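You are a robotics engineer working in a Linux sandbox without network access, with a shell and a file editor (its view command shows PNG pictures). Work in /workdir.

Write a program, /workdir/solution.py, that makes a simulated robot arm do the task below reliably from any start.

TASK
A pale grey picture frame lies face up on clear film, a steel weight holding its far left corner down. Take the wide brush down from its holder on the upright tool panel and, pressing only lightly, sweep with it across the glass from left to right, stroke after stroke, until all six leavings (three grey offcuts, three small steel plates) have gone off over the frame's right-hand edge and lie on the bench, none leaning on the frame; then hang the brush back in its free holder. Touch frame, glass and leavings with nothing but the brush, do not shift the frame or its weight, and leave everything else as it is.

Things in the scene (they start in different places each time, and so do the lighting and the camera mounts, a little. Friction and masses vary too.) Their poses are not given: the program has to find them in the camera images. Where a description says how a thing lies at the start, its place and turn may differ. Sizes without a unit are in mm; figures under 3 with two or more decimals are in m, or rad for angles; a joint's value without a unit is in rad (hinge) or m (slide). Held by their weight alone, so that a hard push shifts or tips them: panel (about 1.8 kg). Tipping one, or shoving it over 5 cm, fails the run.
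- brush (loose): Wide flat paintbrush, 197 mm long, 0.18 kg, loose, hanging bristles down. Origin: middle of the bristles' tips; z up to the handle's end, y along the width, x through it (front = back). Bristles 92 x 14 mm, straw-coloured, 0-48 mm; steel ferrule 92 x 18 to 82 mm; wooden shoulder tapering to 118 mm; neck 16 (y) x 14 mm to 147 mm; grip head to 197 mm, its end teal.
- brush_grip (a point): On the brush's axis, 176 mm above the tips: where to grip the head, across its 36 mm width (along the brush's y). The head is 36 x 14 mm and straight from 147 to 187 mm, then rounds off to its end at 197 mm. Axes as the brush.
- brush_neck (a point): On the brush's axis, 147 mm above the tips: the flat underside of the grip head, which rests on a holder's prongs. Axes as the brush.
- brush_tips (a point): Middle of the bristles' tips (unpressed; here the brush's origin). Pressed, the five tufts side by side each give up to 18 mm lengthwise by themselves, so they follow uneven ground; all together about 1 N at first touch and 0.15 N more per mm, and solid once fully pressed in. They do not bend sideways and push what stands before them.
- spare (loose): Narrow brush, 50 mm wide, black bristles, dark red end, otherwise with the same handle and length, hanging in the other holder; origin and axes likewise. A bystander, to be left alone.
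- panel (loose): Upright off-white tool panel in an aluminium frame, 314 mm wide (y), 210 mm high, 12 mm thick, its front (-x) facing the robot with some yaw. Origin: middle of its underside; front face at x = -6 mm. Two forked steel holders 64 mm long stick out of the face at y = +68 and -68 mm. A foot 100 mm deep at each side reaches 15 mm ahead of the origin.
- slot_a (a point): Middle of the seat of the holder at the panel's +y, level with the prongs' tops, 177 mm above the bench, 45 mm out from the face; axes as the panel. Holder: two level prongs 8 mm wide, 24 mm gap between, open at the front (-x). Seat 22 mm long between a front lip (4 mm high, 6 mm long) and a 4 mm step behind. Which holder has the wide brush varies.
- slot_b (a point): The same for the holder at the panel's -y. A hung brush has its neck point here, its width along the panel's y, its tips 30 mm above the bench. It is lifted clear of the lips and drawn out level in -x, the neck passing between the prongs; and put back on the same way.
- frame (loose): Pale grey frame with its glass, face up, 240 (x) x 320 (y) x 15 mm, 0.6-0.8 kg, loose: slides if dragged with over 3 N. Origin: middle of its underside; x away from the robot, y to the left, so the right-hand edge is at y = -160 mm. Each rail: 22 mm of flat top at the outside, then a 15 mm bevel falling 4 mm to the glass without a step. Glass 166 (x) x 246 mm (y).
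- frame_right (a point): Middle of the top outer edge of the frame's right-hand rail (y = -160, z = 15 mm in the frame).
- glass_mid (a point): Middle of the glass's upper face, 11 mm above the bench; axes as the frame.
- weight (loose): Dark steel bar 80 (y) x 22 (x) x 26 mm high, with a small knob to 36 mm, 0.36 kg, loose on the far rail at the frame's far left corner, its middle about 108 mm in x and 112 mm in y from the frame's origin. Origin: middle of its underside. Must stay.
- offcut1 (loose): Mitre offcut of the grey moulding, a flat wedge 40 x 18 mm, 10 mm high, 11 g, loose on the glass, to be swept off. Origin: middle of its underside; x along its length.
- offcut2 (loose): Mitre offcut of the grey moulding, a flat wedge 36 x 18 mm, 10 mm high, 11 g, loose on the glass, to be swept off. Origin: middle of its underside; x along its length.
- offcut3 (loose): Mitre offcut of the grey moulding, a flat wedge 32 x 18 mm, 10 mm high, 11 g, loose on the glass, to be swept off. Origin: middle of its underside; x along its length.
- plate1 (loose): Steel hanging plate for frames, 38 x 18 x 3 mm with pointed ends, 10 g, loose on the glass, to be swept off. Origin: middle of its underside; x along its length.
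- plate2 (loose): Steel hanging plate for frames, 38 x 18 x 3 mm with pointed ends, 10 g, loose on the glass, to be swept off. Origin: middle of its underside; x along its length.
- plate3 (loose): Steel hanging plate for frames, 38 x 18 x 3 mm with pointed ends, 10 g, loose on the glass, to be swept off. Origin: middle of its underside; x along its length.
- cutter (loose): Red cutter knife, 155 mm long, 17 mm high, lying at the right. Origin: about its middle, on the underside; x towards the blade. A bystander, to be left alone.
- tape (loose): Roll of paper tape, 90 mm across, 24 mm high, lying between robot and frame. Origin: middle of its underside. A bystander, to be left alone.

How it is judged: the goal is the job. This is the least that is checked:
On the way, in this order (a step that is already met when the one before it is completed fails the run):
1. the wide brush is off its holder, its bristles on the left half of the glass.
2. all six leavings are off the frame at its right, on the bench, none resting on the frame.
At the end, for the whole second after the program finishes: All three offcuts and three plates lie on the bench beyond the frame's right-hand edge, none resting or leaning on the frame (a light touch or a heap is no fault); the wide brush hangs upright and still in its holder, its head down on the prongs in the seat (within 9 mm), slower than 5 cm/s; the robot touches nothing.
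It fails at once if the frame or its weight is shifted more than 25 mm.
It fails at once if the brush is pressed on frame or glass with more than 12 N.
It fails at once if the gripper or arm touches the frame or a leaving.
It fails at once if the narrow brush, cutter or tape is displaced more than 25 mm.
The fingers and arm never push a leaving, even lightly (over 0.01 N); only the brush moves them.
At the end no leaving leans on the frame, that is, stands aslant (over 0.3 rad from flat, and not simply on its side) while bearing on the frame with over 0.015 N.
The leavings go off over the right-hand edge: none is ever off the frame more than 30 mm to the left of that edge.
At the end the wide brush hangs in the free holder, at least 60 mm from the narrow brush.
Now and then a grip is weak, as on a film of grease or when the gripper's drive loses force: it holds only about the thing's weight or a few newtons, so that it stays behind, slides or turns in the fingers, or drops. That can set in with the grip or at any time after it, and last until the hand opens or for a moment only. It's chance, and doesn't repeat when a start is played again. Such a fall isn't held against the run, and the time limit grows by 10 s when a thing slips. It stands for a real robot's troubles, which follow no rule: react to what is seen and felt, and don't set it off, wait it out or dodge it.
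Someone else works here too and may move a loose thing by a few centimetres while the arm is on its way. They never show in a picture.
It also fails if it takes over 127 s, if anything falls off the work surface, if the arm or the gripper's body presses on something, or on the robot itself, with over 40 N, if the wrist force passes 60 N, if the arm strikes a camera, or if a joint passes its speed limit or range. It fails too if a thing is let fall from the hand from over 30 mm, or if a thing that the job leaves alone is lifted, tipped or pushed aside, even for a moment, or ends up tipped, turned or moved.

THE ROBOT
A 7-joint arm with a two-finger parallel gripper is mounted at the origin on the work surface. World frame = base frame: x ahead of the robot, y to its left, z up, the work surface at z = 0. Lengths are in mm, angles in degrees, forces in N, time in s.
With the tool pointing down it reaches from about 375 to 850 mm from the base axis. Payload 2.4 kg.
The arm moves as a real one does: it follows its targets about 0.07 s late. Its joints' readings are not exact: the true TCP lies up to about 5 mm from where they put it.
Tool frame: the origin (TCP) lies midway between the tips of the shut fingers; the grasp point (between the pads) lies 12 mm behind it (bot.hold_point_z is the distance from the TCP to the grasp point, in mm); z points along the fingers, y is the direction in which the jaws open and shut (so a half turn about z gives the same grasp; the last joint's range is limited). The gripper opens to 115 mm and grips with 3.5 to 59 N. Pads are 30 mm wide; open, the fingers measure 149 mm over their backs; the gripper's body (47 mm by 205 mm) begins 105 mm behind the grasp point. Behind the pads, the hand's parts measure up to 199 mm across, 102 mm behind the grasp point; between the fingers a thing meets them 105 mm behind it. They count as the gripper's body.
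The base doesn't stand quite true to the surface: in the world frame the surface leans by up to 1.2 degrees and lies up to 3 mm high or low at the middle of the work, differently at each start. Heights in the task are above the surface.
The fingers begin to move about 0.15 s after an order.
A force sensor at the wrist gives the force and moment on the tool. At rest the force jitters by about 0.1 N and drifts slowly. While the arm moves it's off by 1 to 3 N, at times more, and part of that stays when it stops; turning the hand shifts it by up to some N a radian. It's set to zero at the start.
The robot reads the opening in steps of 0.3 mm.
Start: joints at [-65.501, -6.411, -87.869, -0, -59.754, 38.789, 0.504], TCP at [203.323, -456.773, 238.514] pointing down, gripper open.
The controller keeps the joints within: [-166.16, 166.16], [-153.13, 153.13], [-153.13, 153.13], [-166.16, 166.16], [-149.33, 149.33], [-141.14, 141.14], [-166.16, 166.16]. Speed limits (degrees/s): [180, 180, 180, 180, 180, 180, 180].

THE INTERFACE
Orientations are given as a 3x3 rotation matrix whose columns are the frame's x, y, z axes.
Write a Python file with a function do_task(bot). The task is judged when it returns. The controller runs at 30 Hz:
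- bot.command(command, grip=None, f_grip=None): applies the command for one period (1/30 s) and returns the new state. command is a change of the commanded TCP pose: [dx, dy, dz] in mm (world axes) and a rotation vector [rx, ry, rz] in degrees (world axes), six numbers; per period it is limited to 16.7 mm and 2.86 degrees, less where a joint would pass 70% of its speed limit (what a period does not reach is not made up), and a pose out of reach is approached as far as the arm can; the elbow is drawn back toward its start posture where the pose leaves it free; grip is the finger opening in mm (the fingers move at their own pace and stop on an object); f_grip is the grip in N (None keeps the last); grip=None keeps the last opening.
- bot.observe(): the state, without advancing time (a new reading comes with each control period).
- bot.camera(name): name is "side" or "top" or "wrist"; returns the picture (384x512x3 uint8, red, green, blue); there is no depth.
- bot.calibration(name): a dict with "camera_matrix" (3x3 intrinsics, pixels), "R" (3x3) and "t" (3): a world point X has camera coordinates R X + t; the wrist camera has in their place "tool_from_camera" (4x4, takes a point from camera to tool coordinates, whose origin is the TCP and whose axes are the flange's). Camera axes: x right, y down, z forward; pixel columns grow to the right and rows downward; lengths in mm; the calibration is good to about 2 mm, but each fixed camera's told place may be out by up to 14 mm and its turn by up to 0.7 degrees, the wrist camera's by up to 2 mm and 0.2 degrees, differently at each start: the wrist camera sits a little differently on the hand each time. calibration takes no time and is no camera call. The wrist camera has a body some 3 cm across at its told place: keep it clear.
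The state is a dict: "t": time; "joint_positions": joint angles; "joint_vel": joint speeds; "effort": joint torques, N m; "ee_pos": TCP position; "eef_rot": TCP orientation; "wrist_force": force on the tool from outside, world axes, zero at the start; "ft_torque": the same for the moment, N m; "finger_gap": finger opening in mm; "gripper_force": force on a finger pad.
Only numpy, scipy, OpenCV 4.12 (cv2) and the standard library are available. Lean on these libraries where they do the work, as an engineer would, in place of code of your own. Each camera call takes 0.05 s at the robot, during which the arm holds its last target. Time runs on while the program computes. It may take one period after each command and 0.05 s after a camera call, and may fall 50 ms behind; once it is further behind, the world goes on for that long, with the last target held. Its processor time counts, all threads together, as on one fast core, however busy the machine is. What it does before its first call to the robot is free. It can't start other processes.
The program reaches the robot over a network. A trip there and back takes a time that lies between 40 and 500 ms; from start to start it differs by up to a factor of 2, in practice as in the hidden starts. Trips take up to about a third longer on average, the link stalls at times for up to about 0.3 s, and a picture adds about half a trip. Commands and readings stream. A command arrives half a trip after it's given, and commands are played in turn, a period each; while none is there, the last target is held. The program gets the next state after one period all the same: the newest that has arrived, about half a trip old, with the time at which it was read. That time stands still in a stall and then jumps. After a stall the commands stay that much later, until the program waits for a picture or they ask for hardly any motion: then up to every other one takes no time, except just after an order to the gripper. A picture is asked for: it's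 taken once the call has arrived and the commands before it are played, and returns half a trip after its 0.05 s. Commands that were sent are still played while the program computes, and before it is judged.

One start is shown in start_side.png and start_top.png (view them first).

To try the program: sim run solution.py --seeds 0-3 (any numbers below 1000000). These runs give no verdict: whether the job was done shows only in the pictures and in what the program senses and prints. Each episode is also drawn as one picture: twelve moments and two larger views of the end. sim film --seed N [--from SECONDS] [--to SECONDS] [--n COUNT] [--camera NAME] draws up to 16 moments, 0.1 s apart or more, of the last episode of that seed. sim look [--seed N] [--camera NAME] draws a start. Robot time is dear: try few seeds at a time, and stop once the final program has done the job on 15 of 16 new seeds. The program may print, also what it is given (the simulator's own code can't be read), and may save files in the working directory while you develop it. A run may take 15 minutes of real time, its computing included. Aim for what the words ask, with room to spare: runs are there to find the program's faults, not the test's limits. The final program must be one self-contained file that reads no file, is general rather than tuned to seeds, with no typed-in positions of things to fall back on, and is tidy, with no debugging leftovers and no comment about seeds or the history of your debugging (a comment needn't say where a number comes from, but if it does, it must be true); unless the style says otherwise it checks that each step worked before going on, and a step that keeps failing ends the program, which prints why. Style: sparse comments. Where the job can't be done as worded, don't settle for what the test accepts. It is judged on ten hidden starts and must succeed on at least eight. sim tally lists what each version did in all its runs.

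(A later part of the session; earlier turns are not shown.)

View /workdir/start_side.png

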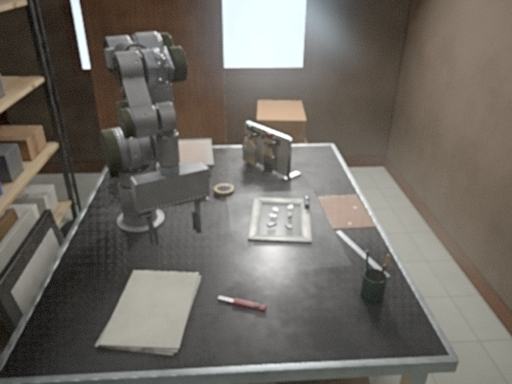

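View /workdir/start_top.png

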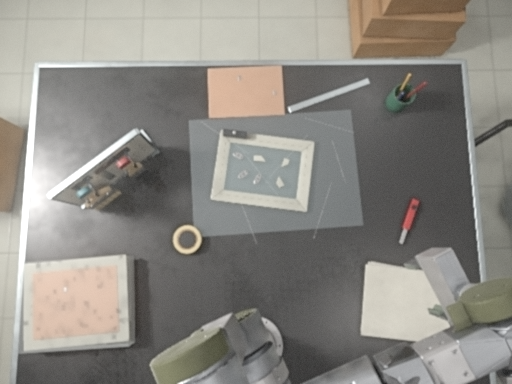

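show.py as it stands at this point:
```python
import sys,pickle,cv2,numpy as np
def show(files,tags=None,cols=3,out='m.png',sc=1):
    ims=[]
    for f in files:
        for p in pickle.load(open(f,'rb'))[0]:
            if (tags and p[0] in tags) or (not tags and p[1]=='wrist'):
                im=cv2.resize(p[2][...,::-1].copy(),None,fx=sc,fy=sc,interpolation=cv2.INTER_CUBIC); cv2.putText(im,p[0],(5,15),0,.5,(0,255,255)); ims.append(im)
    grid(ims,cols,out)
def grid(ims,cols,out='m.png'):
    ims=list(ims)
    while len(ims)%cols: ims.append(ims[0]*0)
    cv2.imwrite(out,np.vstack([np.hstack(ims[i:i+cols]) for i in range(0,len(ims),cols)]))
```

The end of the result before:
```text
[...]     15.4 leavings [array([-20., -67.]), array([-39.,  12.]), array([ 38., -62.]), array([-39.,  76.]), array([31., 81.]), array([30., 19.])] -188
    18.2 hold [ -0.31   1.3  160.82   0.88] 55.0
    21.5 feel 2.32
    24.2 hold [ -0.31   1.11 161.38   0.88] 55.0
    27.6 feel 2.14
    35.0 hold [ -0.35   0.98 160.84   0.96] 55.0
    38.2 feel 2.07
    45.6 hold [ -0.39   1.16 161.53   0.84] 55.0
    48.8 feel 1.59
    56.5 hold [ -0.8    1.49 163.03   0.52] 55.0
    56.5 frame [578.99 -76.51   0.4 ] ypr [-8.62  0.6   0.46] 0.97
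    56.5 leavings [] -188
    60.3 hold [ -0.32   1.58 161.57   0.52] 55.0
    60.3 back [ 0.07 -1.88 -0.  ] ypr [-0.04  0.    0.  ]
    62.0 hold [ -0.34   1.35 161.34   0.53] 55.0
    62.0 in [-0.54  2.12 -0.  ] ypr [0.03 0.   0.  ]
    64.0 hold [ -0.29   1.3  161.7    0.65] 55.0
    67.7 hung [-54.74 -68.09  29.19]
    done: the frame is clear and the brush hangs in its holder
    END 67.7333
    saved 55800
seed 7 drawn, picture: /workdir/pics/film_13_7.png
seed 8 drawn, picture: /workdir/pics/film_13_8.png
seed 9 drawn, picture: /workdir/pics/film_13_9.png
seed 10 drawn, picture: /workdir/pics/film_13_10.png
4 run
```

```bash
cd /workdir; cat > fin.py <<'E'
import sys
from show import *
np.set_printoptions(precision=1,suppress=True)
ims=[]
for k in sys.argv[1:]:
    P,L=pickle.load(open(f'd/r{k}.pk','rb'))
    im=cv2.resize(P[-1][2][20:300,170:350,::-1],None,fx=2.7,fy=2.7,interpolation=cv2.INTER_CUBIC);cv2.putText(im,k,(5,20),0,.7,(0,255,255));ims.append(im)
    t=np.array([s['t'] for c,s in L]);F=np.array([s['wrist_force'] for c,s in L])
    from scipy.ndimage import median_filter
    d=F-median_filter(F,(45,1));n=np.linalg.norm(d,axis=1)
    print(k,[(round(t[i],1).item(),d[i].round(1).tolist()) for i in np.argsort(-n)[:5]])
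grid(ims,4)
E
python3 fin.py 35125 73130 19740 55800
```

View /workdir/m.png

```text
35125 [(4.8, [-8.2, -1.3, -0.6]), (4.8, [7.1, 1.2, -1.4]), (1.7, [-3.5, -6.1, 1.6]), (1.6, [0.4, 6.2, 1.5]), (69.7, [-1.0, 0.2, 5.5])]
73130 [(2.5, [6.0, 11.0, 0.9]), (2.6, [-4.7, -11.3, -2.0]), (70.9, [1.9, 0.9, -7.0]), (2.7, [-2.9, -6.5, -0.5]), (70.9, [2.2, 1.9, -5.6])]
19740 [(42.0, [2.8, -12.3, -0.1]), (21.2, [2.7, -10.8, -0.9]), (66.3, [-1.8, -10.6, -0.1]), (41.9, [-2.6, 9.0, 1.8]), (66.4, [-0.8, 8.1, 1.7])]
55800 [(71.2, [-14.2, 5.7, 1.0]), (71.2, [13.4, -2.6, -4.4]), (71.2, [-2.2, 4.4, -9.2]), (71.3, [4.5, -2.3, 8.3]), (13.3, [0.4, 8.2, -0.7])]
```

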